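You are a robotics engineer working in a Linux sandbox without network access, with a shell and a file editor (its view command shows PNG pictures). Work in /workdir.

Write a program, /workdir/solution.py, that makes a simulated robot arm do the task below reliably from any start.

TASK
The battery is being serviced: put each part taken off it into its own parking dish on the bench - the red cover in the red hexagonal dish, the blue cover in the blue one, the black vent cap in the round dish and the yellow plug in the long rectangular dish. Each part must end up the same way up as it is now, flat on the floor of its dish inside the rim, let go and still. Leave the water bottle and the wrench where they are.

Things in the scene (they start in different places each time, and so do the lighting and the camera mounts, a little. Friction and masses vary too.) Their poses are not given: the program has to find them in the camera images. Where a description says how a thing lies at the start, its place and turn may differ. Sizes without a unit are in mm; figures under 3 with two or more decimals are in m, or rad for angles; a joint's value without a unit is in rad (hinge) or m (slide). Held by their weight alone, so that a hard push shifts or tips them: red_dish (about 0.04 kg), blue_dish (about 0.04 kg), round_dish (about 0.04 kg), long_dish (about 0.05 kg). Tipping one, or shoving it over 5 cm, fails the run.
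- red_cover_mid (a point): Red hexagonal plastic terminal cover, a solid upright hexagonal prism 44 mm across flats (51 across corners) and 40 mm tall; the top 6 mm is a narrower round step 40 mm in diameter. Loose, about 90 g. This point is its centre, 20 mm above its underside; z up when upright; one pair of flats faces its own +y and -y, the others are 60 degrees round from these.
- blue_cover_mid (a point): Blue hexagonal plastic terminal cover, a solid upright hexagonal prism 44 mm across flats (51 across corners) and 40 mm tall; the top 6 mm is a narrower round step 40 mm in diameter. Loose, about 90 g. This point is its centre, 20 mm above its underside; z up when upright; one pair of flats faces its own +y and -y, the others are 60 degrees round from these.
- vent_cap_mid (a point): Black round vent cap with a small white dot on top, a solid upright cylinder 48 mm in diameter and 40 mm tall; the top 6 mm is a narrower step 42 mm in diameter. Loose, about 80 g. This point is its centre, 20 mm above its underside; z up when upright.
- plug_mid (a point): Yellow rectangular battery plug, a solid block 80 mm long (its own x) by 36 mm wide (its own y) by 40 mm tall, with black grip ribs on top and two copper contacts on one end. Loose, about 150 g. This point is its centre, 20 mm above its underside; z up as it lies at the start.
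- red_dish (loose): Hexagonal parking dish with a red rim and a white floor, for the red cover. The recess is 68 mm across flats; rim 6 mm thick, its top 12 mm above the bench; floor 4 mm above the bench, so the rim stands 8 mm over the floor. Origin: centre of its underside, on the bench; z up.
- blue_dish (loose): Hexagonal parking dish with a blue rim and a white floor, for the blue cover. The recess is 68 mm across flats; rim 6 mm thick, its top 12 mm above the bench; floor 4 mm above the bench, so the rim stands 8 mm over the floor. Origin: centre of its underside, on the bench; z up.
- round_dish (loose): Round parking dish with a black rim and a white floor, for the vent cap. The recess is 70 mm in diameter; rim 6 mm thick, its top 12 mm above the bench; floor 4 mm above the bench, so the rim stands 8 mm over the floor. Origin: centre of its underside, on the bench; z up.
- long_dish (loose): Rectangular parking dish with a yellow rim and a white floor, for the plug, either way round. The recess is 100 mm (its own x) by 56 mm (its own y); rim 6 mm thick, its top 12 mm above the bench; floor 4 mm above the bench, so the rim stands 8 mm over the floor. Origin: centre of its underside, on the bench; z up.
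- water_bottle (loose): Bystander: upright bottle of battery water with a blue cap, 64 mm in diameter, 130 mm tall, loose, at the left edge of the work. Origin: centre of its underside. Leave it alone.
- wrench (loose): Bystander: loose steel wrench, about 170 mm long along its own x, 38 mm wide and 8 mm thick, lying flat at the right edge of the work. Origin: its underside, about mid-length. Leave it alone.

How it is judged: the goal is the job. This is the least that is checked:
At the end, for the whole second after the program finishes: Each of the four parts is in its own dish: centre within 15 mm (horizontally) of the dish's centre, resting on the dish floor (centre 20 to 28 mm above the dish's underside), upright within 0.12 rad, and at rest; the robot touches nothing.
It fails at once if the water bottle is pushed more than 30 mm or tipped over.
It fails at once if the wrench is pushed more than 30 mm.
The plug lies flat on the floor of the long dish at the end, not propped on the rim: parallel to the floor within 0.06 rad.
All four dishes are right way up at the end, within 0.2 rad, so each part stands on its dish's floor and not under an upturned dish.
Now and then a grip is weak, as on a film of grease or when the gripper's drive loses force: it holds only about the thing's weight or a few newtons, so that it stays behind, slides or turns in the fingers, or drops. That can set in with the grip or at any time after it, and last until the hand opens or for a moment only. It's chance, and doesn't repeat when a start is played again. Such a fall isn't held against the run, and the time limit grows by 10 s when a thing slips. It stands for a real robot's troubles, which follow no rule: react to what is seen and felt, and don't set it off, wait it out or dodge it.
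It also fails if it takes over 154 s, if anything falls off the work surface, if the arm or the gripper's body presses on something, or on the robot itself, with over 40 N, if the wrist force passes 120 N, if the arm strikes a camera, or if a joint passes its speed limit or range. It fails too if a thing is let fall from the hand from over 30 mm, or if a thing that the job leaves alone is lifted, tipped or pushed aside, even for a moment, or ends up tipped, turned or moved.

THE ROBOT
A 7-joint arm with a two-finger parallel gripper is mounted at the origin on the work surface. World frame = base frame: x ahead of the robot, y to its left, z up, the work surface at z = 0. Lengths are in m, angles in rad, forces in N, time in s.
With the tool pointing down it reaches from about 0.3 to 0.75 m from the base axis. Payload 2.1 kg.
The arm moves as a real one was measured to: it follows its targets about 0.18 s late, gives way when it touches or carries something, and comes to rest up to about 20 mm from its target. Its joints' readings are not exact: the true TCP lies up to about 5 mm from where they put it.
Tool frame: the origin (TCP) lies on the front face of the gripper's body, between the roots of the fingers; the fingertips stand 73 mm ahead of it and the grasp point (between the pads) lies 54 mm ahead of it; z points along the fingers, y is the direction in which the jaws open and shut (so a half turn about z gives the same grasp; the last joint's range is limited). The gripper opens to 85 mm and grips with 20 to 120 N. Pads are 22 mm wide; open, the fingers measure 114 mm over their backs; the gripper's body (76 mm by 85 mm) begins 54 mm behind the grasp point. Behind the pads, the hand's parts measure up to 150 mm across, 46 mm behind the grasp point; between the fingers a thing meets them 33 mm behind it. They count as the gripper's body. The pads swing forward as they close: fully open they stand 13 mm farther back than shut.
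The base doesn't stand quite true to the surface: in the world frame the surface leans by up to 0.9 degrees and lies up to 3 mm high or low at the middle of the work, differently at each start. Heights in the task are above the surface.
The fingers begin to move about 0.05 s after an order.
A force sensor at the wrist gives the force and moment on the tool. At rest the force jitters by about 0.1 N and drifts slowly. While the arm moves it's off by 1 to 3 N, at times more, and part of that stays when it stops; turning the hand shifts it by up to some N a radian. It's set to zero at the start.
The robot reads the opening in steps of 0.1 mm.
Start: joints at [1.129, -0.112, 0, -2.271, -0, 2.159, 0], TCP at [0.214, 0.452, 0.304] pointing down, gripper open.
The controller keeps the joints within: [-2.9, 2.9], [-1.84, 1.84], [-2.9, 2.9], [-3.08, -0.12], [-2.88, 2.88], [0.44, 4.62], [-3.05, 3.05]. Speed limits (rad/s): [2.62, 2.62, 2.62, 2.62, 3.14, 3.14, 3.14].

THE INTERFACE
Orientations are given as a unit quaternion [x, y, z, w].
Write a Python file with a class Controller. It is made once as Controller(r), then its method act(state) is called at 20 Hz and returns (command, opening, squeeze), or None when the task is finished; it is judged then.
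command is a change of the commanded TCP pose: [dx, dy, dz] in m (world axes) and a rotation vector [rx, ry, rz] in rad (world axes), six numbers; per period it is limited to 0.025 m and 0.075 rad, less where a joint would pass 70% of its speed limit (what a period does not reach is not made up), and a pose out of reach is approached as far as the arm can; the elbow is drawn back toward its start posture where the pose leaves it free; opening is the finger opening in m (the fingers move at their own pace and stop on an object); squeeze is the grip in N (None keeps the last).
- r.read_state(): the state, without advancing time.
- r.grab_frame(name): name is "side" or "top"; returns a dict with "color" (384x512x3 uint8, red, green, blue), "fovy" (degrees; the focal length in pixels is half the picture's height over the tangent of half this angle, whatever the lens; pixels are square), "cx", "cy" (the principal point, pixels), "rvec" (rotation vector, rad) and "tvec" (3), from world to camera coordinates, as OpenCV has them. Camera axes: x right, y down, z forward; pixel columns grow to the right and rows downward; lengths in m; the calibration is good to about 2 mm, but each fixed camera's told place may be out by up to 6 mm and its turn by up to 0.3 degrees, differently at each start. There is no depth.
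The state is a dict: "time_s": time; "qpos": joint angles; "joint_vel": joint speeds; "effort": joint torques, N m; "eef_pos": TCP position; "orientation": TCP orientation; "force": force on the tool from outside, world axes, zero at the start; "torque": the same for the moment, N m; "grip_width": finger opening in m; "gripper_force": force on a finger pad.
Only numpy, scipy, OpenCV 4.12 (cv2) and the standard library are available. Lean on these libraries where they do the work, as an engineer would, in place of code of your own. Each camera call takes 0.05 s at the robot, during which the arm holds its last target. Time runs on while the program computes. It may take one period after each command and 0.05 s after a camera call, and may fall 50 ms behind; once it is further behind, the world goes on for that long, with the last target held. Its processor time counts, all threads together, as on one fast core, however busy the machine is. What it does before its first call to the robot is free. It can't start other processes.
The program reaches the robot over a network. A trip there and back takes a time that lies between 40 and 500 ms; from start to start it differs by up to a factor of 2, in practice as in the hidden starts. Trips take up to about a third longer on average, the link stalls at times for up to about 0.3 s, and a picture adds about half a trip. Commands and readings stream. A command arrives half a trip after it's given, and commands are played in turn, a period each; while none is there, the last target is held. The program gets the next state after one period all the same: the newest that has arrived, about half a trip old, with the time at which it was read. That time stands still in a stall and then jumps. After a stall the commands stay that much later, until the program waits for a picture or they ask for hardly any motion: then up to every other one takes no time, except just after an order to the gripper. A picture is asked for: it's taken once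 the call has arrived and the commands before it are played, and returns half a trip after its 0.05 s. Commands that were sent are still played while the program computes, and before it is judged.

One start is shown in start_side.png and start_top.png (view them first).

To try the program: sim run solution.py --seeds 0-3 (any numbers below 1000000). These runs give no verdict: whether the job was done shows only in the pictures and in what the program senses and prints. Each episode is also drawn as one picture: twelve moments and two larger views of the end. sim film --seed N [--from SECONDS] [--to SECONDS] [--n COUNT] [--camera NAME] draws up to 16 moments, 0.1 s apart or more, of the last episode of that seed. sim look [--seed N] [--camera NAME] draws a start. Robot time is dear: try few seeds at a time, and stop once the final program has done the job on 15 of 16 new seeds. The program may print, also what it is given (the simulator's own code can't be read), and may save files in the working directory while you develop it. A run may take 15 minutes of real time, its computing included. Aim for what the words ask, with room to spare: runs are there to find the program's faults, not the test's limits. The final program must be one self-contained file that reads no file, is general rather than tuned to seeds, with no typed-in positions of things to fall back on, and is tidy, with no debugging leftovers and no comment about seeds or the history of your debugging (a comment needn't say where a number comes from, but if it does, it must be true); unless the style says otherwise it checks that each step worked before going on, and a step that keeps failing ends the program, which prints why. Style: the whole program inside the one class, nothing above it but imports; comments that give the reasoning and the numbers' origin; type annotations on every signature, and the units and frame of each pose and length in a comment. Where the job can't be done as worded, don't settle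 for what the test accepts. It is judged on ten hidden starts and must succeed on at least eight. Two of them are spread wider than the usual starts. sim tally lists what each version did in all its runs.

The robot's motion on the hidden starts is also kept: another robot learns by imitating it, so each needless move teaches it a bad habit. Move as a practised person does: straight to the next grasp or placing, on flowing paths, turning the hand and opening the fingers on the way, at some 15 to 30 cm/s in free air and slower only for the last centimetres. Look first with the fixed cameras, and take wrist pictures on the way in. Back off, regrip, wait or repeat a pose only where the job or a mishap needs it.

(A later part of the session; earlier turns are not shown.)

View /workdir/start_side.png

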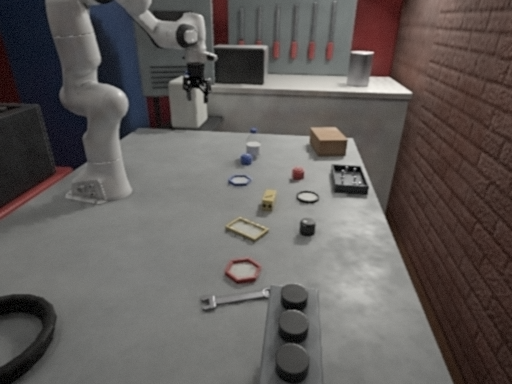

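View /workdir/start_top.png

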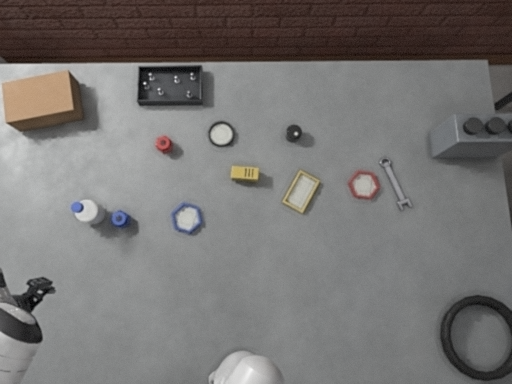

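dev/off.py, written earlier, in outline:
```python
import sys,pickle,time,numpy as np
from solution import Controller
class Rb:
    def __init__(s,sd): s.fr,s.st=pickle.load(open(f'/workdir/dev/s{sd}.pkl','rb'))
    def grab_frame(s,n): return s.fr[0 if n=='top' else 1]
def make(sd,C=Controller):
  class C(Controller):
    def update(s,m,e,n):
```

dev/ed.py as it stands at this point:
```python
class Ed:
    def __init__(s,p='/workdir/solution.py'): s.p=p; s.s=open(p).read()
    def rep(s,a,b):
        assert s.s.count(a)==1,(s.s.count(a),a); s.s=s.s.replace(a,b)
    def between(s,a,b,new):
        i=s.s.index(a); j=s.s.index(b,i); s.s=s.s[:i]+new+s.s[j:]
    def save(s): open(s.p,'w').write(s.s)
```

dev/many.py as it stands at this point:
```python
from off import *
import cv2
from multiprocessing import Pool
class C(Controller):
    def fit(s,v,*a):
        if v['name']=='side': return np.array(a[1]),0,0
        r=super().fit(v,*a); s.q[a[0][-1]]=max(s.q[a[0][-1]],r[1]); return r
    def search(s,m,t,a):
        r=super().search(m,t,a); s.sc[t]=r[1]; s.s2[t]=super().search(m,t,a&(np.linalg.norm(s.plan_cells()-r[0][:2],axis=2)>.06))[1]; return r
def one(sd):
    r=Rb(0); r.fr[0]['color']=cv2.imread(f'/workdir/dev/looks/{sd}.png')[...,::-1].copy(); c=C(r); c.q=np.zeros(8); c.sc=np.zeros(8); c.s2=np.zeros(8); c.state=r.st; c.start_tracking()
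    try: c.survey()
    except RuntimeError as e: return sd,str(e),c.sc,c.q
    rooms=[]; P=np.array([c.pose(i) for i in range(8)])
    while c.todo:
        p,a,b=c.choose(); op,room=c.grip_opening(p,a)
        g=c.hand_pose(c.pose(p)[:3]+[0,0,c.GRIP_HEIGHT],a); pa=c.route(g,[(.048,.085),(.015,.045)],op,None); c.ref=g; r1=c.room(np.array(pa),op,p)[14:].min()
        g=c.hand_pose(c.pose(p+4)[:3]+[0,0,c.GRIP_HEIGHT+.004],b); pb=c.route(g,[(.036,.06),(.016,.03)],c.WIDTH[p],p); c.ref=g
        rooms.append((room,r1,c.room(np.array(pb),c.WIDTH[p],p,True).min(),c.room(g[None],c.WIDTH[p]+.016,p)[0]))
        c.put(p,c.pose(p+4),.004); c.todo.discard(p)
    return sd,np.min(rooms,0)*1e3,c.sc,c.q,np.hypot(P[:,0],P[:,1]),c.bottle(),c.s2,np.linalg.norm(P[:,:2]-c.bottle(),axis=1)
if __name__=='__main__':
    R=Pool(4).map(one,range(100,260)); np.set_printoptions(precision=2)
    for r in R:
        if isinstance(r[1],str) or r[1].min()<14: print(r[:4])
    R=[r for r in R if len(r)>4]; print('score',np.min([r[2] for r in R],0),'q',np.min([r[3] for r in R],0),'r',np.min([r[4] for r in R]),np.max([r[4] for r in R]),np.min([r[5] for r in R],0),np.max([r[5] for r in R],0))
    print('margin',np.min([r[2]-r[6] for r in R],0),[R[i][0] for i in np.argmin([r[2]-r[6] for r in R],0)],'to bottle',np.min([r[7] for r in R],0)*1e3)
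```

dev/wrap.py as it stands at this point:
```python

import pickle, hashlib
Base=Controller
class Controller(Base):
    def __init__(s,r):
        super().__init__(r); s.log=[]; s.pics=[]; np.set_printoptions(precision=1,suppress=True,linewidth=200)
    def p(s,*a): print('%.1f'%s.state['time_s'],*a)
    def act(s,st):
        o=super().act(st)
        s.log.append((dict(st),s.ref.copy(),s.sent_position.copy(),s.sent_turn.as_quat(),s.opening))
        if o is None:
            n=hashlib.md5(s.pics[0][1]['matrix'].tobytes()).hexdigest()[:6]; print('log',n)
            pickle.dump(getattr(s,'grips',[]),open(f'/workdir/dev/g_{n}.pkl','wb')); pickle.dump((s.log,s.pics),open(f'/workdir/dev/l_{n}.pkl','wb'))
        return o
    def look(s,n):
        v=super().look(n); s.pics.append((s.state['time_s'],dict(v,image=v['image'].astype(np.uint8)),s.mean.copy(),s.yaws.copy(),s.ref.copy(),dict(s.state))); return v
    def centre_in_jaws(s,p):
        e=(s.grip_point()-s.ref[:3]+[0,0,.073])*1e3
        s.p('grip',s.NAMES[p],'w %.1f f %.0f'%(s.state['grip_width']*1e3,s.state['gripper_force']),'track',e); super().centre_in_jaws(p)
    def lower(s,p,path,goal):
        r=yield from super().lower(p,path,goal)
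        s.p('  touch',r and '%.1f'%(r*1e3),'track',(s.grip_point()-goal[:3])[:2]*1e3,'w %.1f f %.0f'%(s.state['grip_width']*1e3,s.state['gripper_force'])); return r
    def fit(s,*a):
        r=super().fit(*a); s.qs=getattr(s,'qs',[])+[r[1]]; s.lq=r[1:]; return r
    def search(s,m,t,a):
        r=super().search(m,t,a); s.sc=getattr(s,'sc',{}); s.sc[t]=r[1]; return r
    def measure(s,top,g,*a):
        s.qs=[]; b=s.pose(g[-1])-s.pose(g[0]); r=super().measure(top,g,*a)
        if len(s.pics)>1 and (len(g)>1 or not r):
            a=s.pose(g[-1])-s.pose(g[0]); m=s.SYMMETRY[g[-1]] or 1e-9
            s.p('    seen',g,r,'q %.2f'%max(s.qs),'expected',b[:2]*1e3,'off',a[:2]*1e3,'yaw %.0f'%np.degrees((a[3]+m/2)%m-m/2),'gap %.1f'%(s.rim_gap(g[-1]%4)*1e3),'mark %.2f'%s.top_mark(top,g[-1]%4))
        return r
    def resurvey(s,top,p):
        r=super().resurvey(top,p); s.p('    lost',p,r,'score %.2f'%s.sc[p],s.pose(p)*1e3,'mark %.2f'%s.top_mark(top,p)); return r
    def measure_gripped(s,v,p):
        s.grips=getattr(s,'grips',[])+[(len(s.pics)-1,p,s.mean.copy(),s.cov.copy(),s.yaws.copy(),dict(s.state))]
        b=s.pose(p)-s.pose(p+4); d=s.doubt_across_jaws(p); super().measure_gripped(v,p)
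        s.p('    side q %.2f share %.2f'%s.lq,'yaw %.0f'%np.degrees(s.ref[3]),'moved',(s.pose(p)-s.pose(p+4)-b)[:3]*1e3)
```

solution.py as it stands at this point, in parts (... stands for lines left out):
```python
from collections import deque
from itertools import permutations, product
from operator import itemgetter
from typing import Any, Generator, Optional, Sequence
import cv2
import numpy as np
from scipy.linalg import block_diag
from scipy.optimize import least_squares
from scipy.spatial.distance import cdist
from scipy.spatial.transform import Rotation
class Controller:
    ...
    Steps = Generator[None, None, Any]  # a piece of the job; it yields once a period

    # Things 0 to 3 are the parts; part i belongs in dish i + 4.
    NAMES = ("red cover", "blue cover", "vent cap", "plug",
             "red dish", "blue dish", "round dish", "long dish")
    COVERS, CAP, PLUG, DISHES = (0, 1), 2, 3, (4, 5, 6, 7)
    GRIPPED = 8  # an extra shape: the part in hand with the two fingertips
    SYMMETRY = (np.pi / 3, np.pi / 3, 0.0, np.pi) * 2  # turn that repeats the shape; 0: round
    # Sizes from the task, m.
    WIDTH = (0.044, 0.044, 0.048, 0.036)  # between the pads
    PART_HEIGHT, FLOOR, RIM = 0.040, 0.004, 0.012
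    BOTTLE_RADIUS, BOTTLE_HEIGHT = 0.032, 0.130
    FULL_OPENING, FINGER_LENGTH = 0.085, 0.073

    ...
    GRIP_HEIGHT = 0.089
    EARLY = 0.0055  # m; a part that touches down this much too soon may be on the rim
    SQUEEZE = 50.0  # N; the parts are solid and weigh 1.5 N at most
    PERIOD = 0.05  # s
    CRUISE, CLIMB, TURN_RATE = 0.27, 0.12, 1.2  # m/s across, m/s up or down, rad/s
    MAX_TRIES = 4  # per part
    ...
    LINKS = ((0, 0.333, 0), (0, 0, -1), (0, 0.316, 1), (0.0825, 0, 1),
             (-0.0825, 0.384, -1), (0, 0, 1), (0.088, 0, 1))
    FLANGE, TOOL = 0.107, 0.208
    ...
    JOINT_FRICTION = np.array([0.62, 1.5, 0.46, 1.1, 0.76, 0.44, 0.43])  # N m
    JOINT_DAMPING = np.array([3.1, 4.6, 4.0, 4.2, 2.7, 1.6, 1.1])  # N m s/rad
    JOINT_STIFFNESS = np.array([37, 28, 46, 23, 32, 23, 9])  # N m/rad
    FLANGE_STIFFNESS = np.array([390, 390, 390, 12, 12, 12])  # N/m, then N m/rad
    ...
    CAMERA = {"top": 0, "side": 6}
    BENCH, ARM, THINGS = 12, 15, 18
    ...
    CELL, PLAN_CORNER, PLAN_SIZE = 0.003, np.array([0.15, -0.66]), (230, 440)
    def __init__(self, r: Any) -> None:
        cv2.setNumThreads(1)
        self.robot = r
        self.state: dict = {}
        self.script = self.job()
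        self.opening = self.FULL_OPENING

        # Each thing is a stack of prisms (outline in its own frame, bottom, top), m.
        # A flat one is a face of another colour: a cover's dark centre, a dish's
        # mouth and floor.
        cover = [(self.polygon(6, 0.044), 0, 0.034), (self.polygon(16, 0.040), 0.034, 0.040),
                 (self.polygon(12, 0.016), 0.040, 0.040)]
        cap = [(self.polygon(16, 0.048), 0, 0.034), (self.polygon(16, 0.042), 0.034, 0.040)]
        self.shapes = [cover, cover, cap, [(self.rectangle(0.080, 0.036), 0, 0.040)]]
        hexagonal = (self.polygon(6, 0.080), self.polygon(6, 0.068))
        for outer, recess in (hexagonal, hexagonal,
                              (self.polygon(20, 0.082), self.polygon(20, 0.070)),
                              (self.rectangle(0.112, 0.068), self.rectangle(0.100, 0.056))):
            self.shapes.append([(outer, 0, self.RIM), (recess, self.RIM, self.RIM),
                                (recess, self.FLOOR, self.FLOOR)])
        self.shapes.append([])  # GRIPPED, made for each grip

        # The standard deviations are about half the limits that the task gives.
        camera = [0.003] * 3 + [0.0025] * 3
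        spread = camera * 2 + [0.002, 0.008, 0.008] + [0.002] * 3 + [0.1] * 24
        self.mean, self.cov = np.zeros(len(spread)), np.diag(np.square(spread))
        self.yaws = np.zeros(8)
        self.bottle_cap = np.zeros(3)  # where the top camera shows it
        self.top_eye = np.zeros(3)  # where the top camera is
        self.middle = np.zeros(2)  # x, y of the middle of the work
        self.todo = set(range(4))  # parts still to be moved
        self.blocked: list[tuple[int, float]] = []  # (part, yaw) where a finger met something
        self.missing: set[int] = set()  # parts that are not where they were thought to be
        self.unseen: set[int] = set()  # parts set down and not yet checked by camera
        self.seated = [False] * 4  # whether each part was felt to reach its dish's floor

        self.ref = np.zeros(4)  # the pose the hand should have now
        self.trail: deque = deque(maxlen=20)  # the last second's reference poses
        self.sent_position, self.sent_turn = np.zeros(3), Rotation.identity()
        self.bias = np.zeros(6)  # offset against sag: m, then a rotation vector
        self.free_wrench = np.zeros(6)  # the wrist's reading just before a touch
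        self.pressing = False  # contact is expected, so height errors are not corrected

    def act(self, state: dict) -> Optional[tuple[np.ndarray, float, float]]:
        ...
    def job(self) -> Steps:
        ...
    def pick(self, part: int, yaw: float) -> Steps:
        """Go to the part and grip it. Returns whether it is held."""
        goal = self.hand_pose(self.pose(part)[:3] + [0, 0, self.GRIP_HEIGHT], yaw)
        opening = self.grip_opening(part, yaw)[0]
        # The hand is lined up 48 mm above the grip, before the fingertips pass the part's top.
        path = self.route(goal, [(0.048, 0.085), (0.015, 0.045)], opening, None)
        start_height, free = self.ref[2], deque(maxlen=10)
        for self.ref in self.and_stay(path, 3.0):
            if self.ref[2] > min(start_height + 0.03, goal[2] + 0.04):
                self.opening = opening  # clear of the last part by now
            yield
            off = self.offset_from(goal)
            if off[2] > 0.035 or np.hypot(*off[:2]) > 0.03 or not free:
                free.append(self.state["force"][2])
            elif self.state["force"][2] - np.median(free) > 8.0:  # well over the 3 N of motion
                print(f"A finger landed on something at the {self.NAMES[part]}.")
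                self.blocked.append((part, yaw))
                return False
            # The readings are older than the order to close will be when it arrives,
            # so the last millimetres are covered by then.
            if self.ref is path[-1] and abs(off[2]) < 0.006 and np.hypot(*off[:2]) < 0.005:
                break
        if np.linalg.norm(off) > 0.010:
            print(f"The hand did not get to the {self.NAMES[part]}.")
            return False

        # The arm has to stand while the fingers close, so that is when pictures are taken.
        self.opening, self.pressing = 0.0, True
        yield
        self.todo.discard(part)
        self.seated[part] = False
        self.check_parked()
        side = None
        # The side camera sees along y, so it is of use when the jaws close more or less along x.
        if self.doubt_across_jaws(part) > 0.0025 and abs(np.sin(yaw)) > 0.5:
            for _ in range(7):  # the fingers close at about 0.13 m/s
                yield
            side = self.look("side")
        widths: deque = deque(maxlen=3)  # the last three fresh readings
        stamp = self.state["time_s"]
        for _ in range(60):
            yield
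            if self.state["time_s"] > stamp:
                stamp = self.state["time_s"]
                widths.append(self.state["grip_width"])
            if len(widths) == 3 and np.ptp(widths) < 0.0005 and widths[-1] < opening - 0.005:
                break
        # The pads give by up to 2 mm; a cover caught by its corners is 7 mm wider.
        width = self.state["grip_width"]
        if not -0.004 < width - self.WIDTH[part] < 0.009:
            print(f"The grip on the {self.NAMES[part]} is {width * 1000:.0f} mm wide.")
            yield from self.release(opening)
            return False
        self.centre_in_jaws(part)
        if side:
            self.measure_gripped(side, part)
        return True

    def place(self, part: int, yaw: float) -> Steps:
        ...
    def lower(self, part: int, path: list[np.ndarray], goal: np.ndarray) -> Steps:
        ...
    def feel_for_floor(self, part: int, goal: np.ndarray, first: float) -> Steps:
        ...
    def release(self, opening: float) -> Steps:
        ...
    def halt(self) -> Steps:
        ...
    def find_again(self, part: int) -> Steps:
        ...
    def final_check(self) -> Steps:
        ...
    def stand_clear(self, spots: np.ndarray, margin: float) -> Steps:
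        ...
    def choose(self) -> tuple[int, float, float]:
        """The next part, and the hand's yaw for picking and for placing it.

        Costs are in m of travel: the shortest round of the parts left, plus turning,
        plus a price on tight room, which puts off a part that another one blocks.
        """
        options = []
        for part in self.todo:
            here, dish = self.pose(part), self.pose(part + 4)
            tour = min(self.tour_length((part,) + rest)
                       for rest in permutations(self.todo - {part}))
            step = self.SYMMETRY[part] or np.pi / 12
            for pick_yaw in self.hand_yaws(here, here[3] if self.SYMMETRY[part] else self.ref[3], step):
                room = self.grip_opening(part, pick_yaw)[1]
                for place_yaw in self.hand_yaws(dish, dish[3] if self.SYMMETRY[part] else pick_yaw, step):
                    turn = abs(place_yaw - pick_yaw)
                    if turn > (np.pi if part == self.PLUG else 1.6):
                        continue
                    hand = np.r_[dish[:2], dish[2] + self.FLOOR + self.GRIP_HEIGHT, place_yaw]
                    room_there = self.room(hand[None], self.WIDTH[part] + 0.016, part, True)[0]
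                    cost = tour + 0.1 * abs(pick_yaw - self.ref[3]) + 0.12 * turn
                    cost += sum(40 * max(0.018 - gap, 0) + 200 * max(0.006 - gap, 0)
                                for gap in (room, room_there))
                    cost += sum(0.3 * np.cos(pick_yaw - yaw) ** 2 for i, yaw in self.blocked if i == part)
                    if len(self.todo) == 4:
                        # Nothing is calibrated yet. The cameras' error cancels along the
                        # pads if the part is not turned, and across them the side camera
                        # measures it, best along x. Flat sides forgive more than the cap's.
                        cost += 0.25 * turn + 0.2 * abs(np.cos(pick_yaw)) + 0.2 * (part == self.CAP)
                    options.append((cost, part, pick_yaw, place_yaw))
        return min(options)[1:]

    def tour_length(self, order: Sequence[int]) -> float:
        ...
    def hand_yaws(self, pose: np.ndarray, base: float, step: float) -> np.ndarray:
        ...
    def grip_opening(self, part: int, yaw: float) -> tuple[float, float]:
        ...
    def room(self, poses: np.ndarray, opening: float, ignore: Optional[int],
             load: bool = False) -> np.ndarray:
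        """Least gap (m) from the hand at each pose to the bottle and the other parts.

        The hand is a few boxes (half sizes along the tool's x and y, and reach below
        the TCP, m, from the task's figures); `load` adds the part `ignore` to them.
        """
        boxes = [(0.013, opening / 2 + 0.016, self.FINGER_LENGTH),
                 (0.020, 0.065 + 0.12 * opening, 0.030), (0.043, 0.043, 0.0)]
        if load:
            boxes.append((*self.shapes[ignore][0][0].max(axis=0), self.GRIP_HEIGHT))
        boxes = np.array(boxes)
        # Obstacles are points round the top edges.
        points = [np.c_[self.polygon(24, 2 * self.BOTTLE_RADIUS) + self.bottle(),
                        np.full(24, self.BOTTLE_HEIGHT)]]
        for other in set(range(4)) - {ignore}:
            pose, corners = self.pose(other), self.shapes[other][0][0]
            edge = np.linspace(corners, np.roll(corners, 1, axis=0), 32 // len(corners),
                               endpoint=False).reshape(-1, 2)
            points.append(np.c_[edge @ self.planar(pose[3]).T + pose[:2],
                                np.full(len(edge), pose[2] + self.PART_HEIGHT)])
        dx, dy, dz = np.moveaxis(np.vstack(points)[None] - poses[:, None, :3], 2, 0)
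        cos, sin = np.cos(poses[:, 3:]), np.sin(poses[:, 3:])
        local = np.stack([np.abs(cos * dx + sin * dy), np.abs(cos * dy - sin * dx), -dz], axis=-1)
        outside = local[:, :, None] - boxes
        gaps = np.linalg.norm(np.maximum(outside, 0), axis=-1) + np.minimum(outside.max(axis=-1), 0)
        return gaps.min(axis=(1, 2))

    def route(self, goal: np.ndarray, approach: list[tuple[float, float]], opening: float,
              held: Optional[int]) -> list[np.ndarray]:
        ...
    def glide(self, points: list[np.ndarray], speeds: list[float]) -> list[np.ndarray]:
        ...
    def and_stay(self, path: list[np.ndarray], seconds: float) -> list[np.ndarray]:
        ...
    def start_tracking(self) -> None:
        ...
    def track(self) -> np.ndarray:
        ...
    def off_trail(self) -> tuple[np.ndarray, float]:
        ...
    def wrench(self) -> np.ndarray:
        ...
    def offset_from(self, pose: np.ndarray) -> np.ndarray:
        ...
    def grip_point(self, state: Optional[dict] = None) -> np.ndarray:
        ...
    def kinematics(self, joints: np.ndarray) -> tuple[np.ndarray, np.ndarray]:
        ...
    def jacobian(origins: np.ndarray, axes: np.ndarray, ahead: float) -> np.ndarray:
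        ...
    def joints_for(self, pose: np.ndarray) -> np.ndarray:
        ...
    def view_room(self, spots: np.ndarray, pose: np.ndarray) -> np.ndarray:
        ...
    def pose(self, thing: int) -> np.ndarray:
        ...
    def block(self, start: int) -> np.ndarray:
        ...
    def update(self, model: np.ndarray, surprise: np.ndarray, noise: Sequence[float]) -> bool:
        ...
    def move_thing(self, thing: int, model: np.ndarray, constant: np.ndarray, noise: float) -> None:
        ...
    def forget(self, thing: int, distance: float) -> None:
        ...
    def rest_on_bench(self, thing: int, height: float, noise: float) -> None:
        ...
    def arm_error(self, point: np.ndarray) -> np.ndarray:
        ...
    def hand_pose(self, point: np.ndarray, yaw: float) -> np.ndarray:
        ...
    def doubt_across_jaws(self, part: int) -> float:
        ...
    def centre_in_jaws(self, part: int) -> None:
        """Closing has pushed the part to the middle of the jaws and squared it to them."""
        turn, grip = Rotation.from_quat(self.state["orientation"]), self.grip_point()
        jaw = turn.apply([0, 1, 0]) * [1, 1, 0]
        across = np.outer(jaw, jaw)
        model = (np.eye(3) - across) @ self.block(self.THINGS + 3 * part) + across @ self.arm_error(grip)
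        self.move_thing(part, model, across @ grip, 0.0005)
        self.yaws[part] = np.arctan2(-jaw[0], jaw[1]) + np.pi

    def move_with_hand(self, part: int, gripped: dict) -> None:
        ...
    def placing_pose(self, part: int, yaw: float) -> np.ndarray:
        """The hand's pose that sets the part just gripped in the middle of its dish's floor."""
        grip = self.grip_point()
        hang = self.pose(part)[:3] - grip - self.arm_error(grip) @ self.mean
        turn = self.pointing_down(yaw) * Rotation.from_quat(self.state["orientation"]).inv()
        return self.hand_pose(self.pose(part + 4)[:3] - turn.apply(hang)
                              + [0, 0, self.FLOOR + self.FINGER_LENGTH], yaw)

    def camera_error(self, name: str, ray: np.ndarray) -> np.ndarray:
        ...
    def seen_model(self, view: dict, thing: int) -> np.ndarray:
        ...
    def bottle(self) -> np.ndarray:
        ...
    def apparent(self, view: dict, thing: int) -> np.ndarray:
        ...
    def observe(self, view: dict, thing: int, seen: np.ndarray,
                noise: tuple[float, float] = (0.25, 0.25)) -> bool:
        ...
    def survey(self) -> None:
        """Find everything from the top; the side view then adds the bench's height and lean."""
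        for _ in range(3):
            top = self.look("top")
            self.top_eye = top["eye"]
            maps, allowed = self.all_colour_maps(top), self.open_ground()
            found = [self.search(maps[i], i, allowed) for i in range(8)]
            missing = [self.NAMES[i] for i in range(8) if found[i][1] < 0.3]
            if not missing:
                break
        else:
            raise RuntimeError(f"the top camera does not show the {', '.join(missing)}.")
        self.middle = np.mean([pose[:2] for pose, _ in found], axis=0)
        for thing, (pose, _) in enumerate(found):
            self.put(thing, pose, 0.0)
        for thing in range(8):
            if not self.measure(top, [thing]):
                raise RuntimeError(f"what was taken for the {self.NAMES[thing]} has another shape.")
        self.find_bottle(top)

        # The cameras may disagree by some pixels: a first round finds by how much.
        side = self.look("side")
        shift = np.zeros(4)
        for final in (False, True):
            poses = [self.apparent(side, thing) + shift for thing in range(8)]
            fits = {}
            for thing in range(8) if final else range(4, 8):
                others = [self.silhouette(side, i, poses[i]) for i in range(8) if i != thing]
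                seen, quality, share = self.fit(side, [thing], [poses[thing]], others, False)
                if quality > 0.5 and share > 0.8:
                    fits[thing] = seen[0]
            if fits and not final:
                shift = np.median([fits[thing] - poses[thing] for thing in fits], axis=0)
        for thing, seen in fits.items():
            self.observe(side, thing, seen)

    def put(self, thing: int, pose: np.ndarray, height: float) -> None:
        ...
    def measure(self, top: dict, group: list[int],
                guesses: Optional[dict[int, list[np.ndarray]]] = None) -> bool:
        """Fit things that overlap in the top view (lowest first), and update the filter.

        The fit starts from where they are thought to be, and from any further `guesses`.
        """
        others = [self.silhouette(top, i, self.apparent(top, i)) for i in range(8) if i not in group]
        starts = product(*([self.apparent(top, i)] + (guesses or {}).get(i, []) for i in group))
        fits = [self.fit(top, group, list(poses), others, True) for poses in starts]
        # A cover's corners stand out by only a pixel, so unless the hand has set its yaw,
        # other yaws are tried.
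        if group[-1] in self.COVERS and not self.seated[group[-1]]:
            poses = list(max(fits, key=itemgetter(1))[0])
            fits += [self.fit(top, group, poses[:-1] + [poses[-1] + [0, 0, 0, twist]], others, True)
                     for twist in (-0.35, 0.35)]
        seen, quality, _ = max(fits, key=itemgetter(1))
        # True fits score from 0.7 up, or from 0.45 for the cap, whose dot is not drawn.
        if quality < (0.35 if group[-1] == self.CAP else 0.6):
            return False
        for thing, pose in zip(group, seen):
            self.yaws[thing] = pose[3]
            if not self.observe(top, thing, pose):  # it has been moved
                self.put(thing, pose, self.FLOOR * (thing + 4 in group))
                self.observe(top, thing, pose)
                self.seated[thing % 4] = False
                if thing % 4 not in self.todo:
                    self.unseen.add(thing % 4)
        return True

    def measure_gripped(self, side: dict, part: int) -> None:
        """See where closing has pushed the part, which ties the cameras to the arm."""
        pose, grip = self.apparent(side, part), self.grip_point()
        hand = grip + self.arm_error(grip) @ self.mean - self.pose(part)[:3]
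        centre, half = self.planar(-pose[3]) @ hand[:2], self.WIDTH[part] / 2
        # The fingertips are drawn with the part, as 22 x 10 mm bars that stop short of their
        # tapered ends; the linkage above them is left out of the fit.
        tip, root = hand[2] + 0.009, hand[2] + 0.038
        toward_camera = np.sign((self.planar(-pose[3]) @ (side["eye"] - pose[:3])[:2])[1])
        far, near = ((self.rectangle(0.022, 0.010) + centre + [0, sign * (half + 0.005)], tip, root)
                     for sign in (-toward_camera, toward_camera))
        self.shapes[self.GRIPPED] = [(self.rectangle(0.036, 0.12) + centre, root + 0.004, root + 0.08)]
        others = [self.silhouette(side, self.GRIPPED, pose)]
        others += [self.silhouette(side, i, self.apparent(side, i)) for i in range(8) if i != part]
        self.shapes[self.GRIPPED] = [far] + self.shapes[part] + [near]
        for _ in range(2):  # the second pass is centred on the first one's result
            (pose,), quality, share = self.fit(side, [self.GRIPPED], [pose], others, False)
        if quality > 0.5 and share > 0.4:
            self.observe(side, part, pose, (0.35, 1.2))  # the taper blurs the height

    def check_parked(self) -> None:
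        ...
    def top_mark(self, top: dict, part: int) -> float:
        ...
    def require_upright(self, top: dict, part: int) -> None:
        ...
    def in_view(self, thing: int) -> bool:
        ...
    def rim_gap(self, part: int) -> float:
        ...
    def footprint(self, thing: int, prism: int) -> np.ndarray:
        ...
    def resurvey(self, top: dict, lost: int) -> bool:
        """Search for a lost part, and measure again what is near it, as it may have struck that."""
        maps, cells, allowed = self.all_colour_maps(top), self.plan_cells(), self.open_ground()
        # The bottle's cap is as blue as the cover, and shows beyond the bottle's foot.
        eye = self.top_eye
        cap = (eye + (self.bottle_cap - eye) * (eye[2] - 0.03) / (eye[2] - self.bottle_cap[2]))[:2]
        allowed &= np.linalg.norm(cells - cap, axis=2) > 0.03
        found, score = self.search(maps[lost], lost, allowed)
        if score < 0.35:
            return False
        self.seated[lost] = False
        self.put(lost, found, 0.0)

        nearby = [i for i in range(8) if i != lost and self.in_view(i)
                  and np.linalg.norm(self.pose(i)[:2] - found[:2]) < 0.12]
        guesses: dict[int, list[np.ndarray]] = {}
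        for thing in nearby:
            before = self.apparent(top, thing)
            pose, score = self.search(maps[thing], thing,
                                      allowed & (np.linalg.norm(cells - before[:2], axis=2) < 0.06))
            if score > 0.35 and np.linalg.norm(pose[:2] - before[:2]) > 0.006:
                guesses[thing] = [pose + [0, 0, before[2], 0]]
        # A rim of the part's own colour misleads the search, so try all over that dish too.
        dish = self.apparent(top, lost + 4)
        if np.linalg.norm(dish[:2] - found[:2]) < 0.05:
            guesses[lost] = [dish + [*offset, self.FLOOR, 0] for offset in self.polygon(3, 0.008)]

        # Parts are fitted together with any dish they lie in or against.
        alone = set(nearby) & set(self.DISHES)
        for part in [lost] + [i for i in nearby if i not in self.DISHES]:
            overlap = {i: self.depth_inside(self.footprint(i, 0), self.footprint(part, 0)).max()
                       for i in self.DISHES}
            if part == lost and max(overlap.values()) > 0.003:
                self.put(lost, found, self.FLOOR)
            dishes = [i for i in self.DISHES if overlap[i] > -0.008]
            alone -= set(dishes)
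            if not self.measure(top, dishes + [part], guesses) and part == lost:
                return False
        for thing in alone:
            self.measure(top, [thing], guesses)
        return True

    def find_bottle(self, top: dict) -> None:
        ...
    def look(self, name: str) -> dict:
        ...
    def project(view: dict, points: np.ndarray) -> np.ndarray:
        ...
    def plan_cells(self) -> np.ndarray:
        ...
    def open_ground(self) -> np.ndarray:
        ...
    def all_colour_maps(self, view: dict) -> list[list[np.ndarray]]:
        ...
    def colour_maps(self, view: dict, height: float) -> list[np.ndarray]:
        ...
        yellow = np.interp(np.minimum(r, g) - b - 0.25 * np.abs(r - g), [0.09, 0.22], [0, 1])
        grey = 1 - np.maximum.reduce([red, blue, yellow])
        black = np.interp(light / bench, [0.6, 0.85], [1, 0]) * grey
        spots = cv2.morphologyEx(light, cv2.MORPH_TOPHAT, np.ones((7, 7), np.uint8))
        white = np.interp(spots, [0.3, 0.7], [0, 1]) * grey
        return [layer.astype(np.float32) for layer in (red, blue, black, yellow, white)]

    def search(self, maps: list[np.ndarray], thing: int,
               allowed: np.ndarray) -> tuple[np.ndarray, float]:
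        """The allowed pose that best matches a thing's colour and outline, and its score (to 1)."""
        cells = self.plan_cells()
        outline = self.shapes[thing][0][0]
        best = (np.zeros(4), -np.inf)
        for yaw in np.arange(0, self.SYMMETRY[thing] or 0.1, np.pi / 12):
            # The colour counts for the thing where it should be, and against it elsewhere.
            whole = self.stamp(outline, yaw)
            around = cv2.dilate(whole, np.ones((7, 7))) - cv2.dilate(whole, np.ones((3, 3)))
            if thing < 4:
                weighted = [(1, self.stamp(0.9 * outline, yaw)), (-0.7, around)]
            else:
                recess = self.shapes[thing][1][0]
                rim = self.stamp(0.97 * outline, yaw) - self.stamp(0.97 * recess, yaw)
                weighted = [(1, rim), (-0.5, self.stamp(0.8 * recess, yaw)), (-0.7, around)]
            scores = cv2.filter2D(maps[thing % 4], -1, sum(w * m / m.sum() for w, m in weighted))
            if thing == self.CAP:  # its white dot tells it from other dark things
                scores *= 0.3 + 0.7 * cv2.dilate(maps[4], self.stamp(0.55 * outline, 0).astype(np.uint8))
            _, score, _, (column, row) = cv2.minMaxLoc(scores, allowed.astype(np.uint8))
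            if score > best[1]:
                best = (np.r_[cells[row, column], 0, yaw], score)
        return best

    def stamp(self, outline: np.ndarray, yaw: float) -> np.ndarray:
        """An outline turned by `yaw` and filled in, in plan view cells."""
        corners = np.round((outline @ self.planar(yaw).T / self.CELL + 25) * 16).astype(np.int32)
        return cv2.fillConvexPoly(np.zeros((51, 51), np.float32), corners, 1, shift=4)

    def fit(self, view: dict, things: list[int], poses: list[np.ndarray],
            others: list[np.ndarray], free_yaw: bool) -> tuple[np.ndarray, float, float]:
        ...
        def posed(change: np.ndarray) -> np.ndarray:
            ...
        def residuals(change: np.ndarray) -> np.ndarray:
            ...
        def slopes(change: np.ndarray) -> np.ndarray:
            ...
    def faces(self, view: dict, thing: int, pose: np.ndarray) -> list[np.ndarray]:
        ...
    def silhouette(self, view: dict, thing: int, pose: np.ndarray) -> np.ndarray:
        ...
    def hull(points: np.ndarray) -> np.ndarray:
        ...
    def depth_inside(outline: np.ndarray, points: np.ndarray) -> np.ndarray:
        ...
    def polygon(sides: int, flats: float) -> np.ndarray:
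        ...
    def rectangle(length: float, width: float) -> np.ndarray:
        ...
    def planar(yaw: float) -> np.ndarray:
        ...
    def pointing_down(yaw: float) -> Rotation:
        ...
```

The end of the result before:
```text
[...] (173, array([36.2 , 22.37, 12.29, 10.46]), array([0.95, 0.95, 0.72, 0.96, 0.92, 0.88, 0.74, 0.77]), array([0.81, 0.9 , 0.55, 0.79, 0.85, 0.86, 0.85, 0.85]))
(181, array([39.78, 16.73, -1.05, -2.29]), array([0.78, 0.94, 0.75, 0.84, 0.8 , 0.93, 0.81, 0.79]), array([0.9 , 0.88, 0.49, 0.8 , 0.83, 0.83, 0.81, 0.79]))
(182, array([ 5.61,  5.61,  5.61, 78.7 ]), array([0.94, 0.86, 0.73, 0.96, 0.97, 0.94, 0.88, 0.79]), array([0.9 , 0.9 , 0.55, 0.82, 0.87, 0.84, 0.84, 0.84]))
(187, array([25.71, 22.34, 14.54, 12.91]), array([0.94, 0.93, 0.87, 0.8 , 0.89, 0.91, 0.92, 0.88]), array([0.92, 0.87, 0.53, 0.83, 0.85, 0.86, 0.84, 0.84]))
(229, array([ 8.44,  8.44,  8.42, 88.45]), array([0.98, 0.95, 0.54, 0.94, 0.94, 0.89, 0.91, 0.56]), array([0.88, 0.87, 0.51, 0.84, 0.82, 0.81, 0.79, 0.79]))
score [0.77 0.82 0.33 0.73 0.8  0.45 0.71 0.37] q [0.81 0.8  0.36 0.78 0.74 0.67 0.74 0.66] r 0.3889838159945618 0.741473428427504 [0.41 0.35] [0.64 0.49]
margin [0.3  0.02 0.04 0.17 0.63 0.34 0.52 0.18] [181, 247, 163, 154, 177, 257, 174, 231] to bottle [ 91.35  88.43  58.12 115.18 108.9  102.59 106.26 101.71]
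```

```bash
cd /workdir/dev; cat > m4.py <<'E'
from many import *
np.set_printoptions(precision=2); im=[]
for sd in map(int,sys.argv[1:]):
    r=Rb(0); r.fr[0]['color']=cv2.imread(f'/workdir/dev/looks/{sd}.png')[...,::-1].copy(); c=C(r); c.q=np.zeros(8); c.sc=np.zeros(8); c.s2=np.zeros(8); c.state=r.st; c.start_tracking(); c.survey()
    print(sd,c.sc,c.s2); top=c.look('top'); a=cv2.resize(r.fr[0]['color'][60:300,20:450,::-1],None,fx=1.5,fy=1.5,interpolation=cv2.INTER_CUBIC)
    for i in range(8): cv2.putText(a,str(i),((c.project(top,c.pose(i)[:3])-[20,60])*1.5+[14,-10]).astype(int),0,.5,(0,255,0))
    cv2.polylines(a,[((c.project(top,np.c_[c.polygon(16,.064)+c.bottle(),np.zeros(16)])-[20,60]+.5)*1.5).astype(np.int32)],True,(0,255,0))
    im.append(cv2.putText(a,str(sd),(5,20),0,.7,(0,255,255),2))
cv2.imwrite('m.png',np.vstack([np.hstack(im[i:i+3]) for i in range(0,len(im),3)]))
E
OMP_NUM_THREADS=1 python3 m4.py 153 181 182 229 247 163 231 257 124
```

View /workdir/dev/m.png

```text
153 [0.93 0.98 0.33 0.84 0.94 0.89 0.9  0.82] [0.37 0.66 0.28 0.46 0.15 0.15 0.18 0.24]
181 [0.78 0.94 0.75 0.84 0.8  0.93 0.81 0.79] [0.48 0.75 0.61 0.44 0.14 0.16 0.23 0.26]
182 [0.94 0.86 0.73 0.96 0.97 0.94 0.88 0.79] [0.36 0.74 0.63 0.41 0.16 0.15 0.18 0.23]
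229 [0.98 0.95 0.54 0.94 0.94 0.89 0.91 0.56] [0.27 0.67 0.2  0.3  0.16 0.14 0.26 0.2 ]
247 [0.8  0.85 0.82 0.79 0.88 0.91 0.91 0.88] [0.42 0.83 0.2  0.52 0.16 0.17 0.26 0.26]
163 [0.94 0.96 0.55 0.89 0.89 0.93 0.95 0.77] [0.42 0.76 0.52 0.44 0.15 0.15 0.22 0.28]
231 [0.98 0.96 0.65 0.96 0.91 0.84 0.81 0.37] [0.44 0.78 0.28 0.2  0.15 0.17 0.16 0.19]
257 [0.91 0.95 0.73 0.98 0.88 0.45 0.88 0.57] [0.41 0.74 0.19 0.33 0.15 0.11 0.19 0.19]
124 [0.9  0.94 0.53 0.8  0.91 0.87 0.84 0.78] [0.41 0.42 0.21 0.57 0.15 0.16 0.25 0.26]
```

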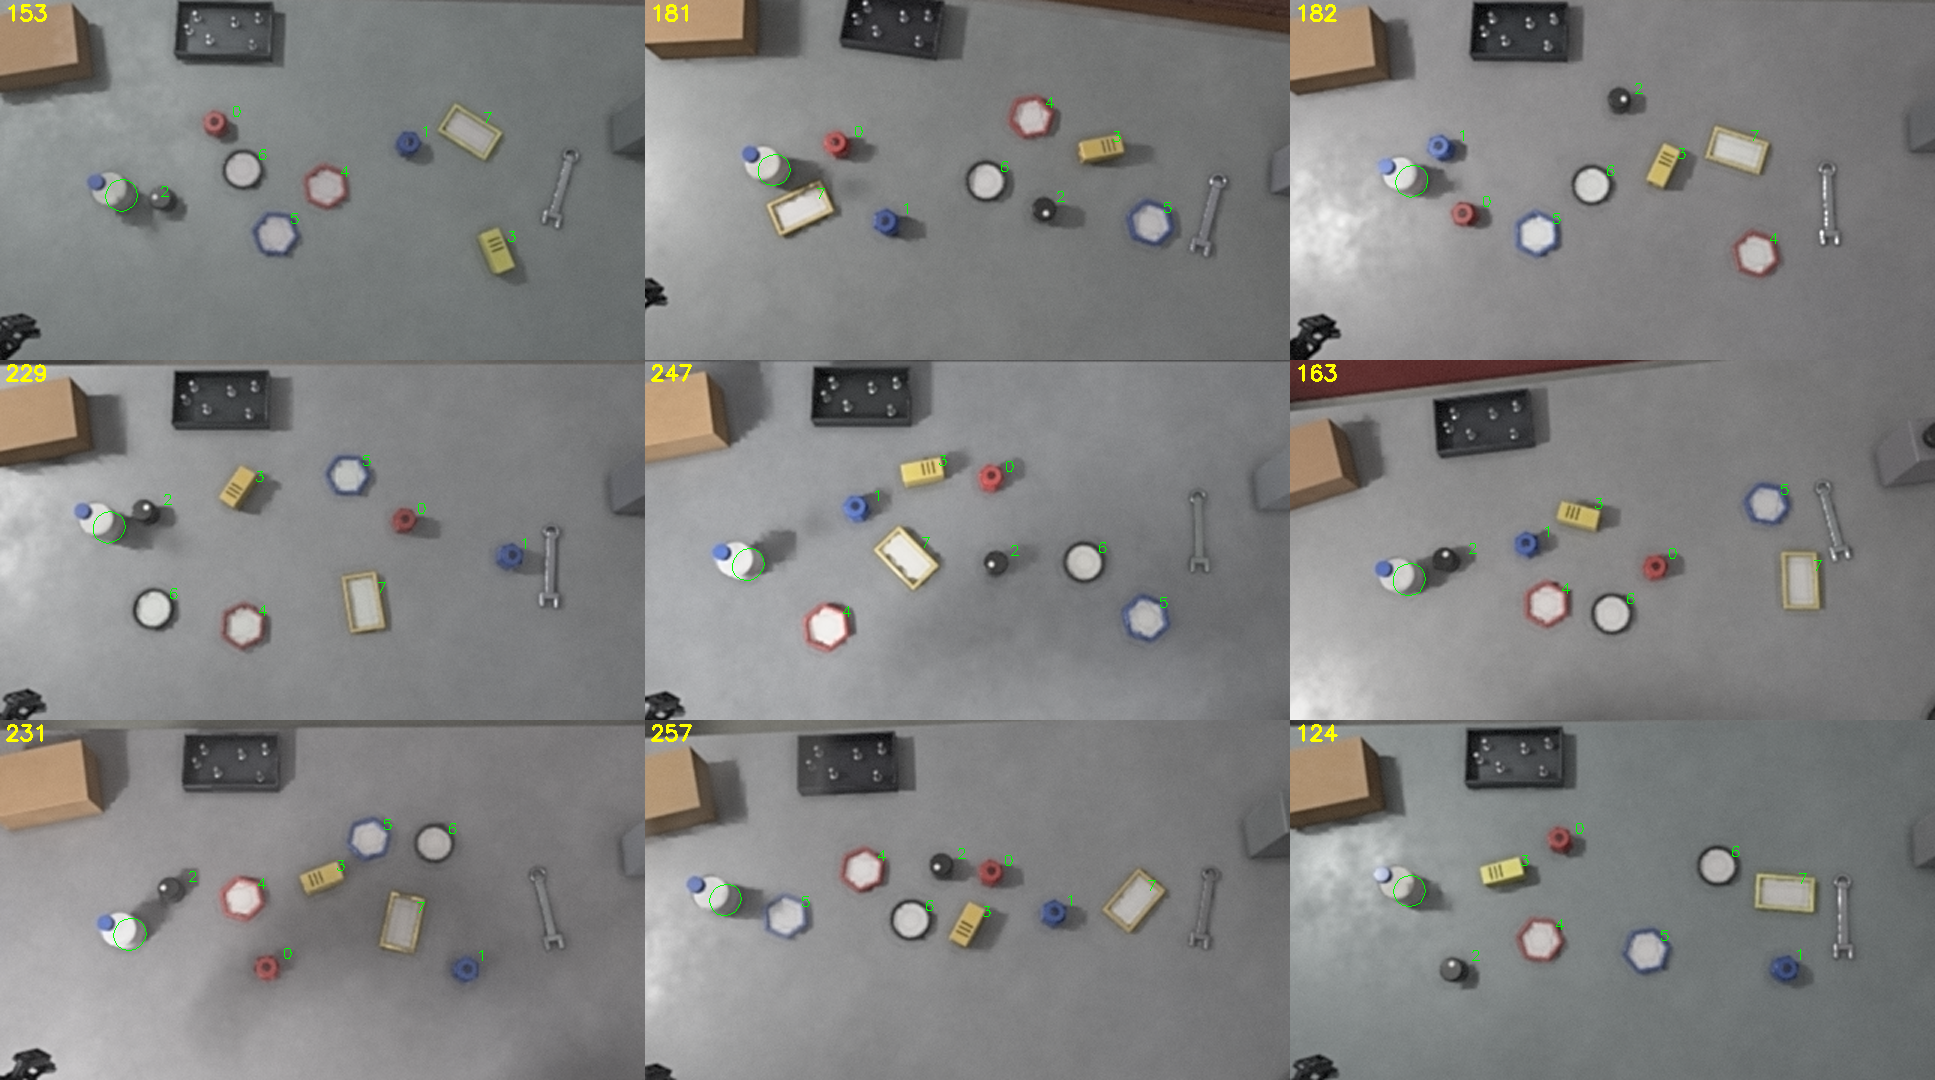

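```bash
cd /workdir/dev; python3 - <<'E'
from off import *
import cv2
out=[]
for sd in range(12):
    c=make(sd); top=c.look('top'); p=c.apparent(top,2); g=np.mgrid[-.02:.02:.0005,-.02:.02:.0005].reshape(2,-1).T
    px=c.project(top,np.c_[g+p[:2],np.full(len(g),p[2]+.04)]).astype(np.float32); L=cv2.remap(top['image'],px[None],None,cv2.INTER_CUBIC)[0].mean(1); L[np.hypot(*g.T)>.02]=np.median(L)
    m=L>(L.max()+np.median(L))/2; print('%.1f %.1f'%(np.linalg.norm(g[m].mean(0))*1e3,np.sqrt(m.sum()*.25*4/np.pi)),end=' | ')
E
python3 - <<'E'
from ed import Ed
e=Ed()
e.rep("SYMMETRY = (np.pi / 3, np.pi / 3, 0.0, np.pi) * 2  # turn that repeats the shape; 0: round","# The turn that makes a thing look the same again; the cap has its dot, 0 is round.\n    SYMMETRY = (np.pi / 3, np.pi / 3, 2 * np.pi, np.pi, np.pi / 3, np.pi / 3, 0.0, np.pi)")
e.rep("""a cover's dark centre, a dish's
        # mouth and floor.""","""a cover's dark centre and the cap's
        # dot (both measured in the pictures), a dish's mouth and floor.""")
e.rep("(self.polygon(16, 0.042), 0.034, 0.040)]","(self.polygon(16, 0.042), 0.034, 0.040),\n               (self.polygon(8, 0.010) + [0.011, 0], 0.040, 0.040)]")
e.between("            step = self.SYMMETRY[part] or","                    turn = abs(",'''            any_way = part == self.CAP  # the others are gripped and set down by their flats
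            step = np.pi / 12 if any_way else self.SYMMETRY[part]
            for pick_yaw in self.hand_yaws(here, self.ref[3] if any_way else here[3], step):
                room = self.grip_opening(part, pick_yaw)[1]
                for place_yaw in self.hand_yaws(dish, pick_yaw if any_way else dish[3], step):
''')
e.rep("        self.yaws[part] = np.arctan2(-jaw[0], jaw[1]) + np.pi\n","        if part != self.CAP:\n            self.yaws[part] = np.arctan2(jaw[0], -jaw[1])\n")
e.rep("        pose, grip = self.apparent(side, part), self.grip_point()\n","        pose, grip = np.r_[self.apparent(side, part)[:3], self.ref[3]], self.grip_point()\n")
e.rep("[far] + self.shapes[part] + [near]","[far] + self.shapes[part][:2] + [near]")
e.rep("(0.043, 0.043, 0.0)]","(0.038, 0.043, 0.0)]")
e.between("            found = [self.search(maps[i]","        self.find_bottle(top)",'''            found = {i: self.search(maps[i], i, allowed) for i in range(8)}
            absent = [self.NAMES[i] for i in found if not found[i]]
            if not absent:
                break
        else:
            raise RuntimeError(f"the top camera does not show the {', '.join(absent)}.")
        self.middle = np.mean([poses[0][:2] for poses in found.values()], axis=0)
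        for thing, poses in found.items():
            self.put(thing, poses.pop(0), 0.0)
        for thing in found:
            if not self.measure(top, [thing], found):
                raise RuntimeError(f"what was taken for the {self.NAMES[thing]} has another shape.")
''')
e.between("        # True fits score from","            return False\n        for thing, pose in zip(group","        if quality < 0.55:  # true fits scored from 0.65 up\n")
e.between("        found, score = self.search(maps[lost]","        self.seated[lost] = False",'''        candidates = self.search(maps[lost], lost, allowed)
        if not candidates:
            return False
        found = candidates.pop(0)
''')
e.between("        guesses: dict[int, list[np.ndarray]] = {}","        # A rim of the part's own",'''        guesses = {lost: candidates}
        for thing in nearby:
            before = self.apparent(top, thing)
            near = allowed & (np.linalg.norm(cells - before[:2], axis=2) < 0.06)
            guesses[thing] = [pose + [0, 0, before[2], 0]
                              for pose in self.search(maps[thing], thing, near)[:1]
                              if np.linalg.norm(pose[:2] - before[:2]) > 0.006]
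''')
e.rep("            guesses[lost] = [dish + [*offset, self.FLOOR, 0] for offset in self.polygon(3, 0.008)]","            yaw = found[3] if lost == self.CAP else dish[3]\n            guesses[lost] += [np.r_[dish[:2] + offset, self.FLOOR, yaw]\n                              for offset in self.polygon(3, 0.008)]")
e.between("    def search(self","    def stamp(",'''    def search(self, maps: list[np.ndarray], thing: int, allowed: np.ndarray) -> list[np.ndarray]:
        """The poses in the allowed cells that match a thing's colour and outline, best first.

        Look-alikes, such as the bottle's cap or a shadow, are left for the fit to reject.
        """
        outline, yaws = self.shapes[thing][0][0], np.arange(0, self.SYMMETRY[thing] or 0.1, np.pi / 12)
        scores = []
        for yaw in yaws:
            if thing != self.CAP or not scores:
                # The colour counts for the thing where it should be, and against it elsewhere.
                whole = self.stamp(outline, yaw)
                around = cv2.dilate(whole, np.ones((7, 7))) - cv2.dilate(whole, np.ones((3, 3)))
                if thing in self.DISHES:
                    recess = self.shapes[thing][1][0]
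                    rim = self.stamp(0.97 * outline, yaw) - self.stamp(0.97 * recess, yaw)
                    weighted = [(1, rim), (-0.5, self.stamp(0.8 * recess, yaw)), (-0.7, around)]
                else:
                    weighted = [(1, self.stamp(0.9 * outline, yaw)), (-0.7, around)]
                match = cv2.filter2D(maps[thing % 4], -1, sum(w * m / m.sum() for w, m in weighted))
            if thing == self.CAP:  # its white dot tells it from other dark things
                column, row = np.round(self.planar(yaw) @ self.shapes[thing][2][0].mean(axis=0) / self.CELL)
                dot = np.roll(cv2.blur(maps[4], (3, 3)), (-int(row), -int(column)), axis=(0, 1))
                scores.append(0.7 * match + 0.3 * dot - 0.3 * (dot < 0.2))
            else:
                scores.append(match)
        best, cells, poses, needed = np.max(scores, axis=0) * allowed, self.plan_cells(), [], 0.25
        while len(poses) < 3 and best.max() > needed:
            row, column = np.unravel_index(best.argmax(), best.shape)
            needed = max(needed, 0.7 * best.max())
            poses.append(np.r_[cells[row, column], 0, yaws[np.argmax([s[row, column] for s in scores])]])
            cv2.circle(best, (int(column), int(row)), 5 if thing == self.CAP else 10, 0, -1)
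        return poses

''')
e.rep('''        return self.hand_pose(self.pose(part + 4)[:3] - turn.apply(hang)
                              + [0, 0, self.FLOOR + self.FINGER_LENGTH], yaw)
''','''        goal = self.hand_pose(self.pose(part + 4)[:3] - turn.apply(hang)
                              + [0, 0, self.FLOOR + self.FINGER_LENGTH], yaw)
        # Close beside the bottle, up to 4 mm of the dish's 10 mm of play go to the hand's room.
        away = goal[:2] - self.bottle()
        if np.linalg.norm(away) < 0.12:
            room = self.room(goal[None], self.WIDTH[part] + 0.016, part)[0]
            goal[:2] += np.clip(0.008 - room, 0, 0.004) * away / np.linalg.norm(away)
        return goal
''')
e.save()
w=Ed('wrap.py'); w.between("    def search","    def measure(s,",""); w.rep("'score %.2f'%s.sc[p],",""); w.save()
open('many.py','w').write('''
from off import *
import cv2
from multiprocessing import Pool
class C(Controller):
    def fit(s,v,*a):
        if v['name']=='side': return np.array(a[1]),0,0
        r=super().fit(v,*a); s.F[a[0][-1]].append((r[1],r[0][-1])); return r
def prep(sd):
    r=Rb(0); r.fr[0]['color']=cv2.imread(f'/workdir/dev/looks/{sd}.png')[...,::-1].copy(); c=C(r); c.F=[[] for _ in range(8)]; c.state=r.st; c.start_tracking(); return r,c
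def one(sd):
    r,c=prep(sd); t=time.process_time()
    try: c.survey()
    except RuntimeError as e: return sd,str(e)
    t=time.process_time()-t; top=c.look('top'); q=[];q2=[]
    for F in c.F:
        b=max(F,key=lambda f:f[0]); q.append(b[0]); q2.append(max([f[0] for f in F if np.linalg.norm(f[1][:2]-b[1][:2])>.005],default=0))
    return sd,np.array(q),np.array(q2),np.array([c.top_mark(top,i) for i in range(4)]),t,np.linalg.norm(np.array([c.pose(i)[:2] for i in range(8)])-c.bottle(),axis=1)
if __name__=='__main__':
    R=Pool(4).map(one,range(100,260)); np.set_printoptions(precision=2)
    for r in R:
        if len(r)==2: print(r)
    R=[r for r in R if len(r)>2]; S=np.array([r[0] for r in R])
    for n,a in (('q',[r[1] for r in R]),('margin',[r[1]-r[2] for r in R]),('mark',[r[3] for r in R]),('bottle',[r[5] for r in R])): print(n,np.min(a,0),S[np.argmin(a,0)],np.median(a,0))
    print('false q',np.max([r[2] for r in R],0),'time',np.mean([r[4] for r in R]),np.max([r[4] for r in R]))
''')
E
OMP_NUM_THREADS=1 python3 many.py
```

```text
10.4 10.2 | 11.8 10.1 | 9.6 10.9 | 9.8 9.8 | 10.1 9.9 | 9.0 10.2 | 8.6 10.5 | 9.5 10.4 | 10.0 10.3 | 7.1 10.6 | 8.7 10.2 | 8.8 10.7 | q [0.81 0.84 0.64 0.78 0.74 0.67 0.74 0.66] [173 177 153 202 142 150 258 143] [0.9  0.89 0.76 0.82 0.85 0.84 0.84 0.82]
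margin [0.81 0.01 0.06 0.04 0.74 0.67 0.74 0.66] [173 177 199 121 142 150 258 143] [0.9  0.05 0.51 0.82 0.85 0.84 0.84 0.82]
mark [ 0.23 -0.1   0.49  0.24] [155 212 177 169] [0.39 0.34 0.7  0.32]
bottle [0.09 0.09 0.08 0.12 0.11 0.1  0.11 0.08] [203 182 229 213 148 150 170 212] [0.45 0.46 0.44 0.42 0.43 0.46 0.43 0.43]
false q [0.   0.87 0.77 0.79 0.   0.   0.   0.  ] time 0.63806720093125 0.7921888149999994
```

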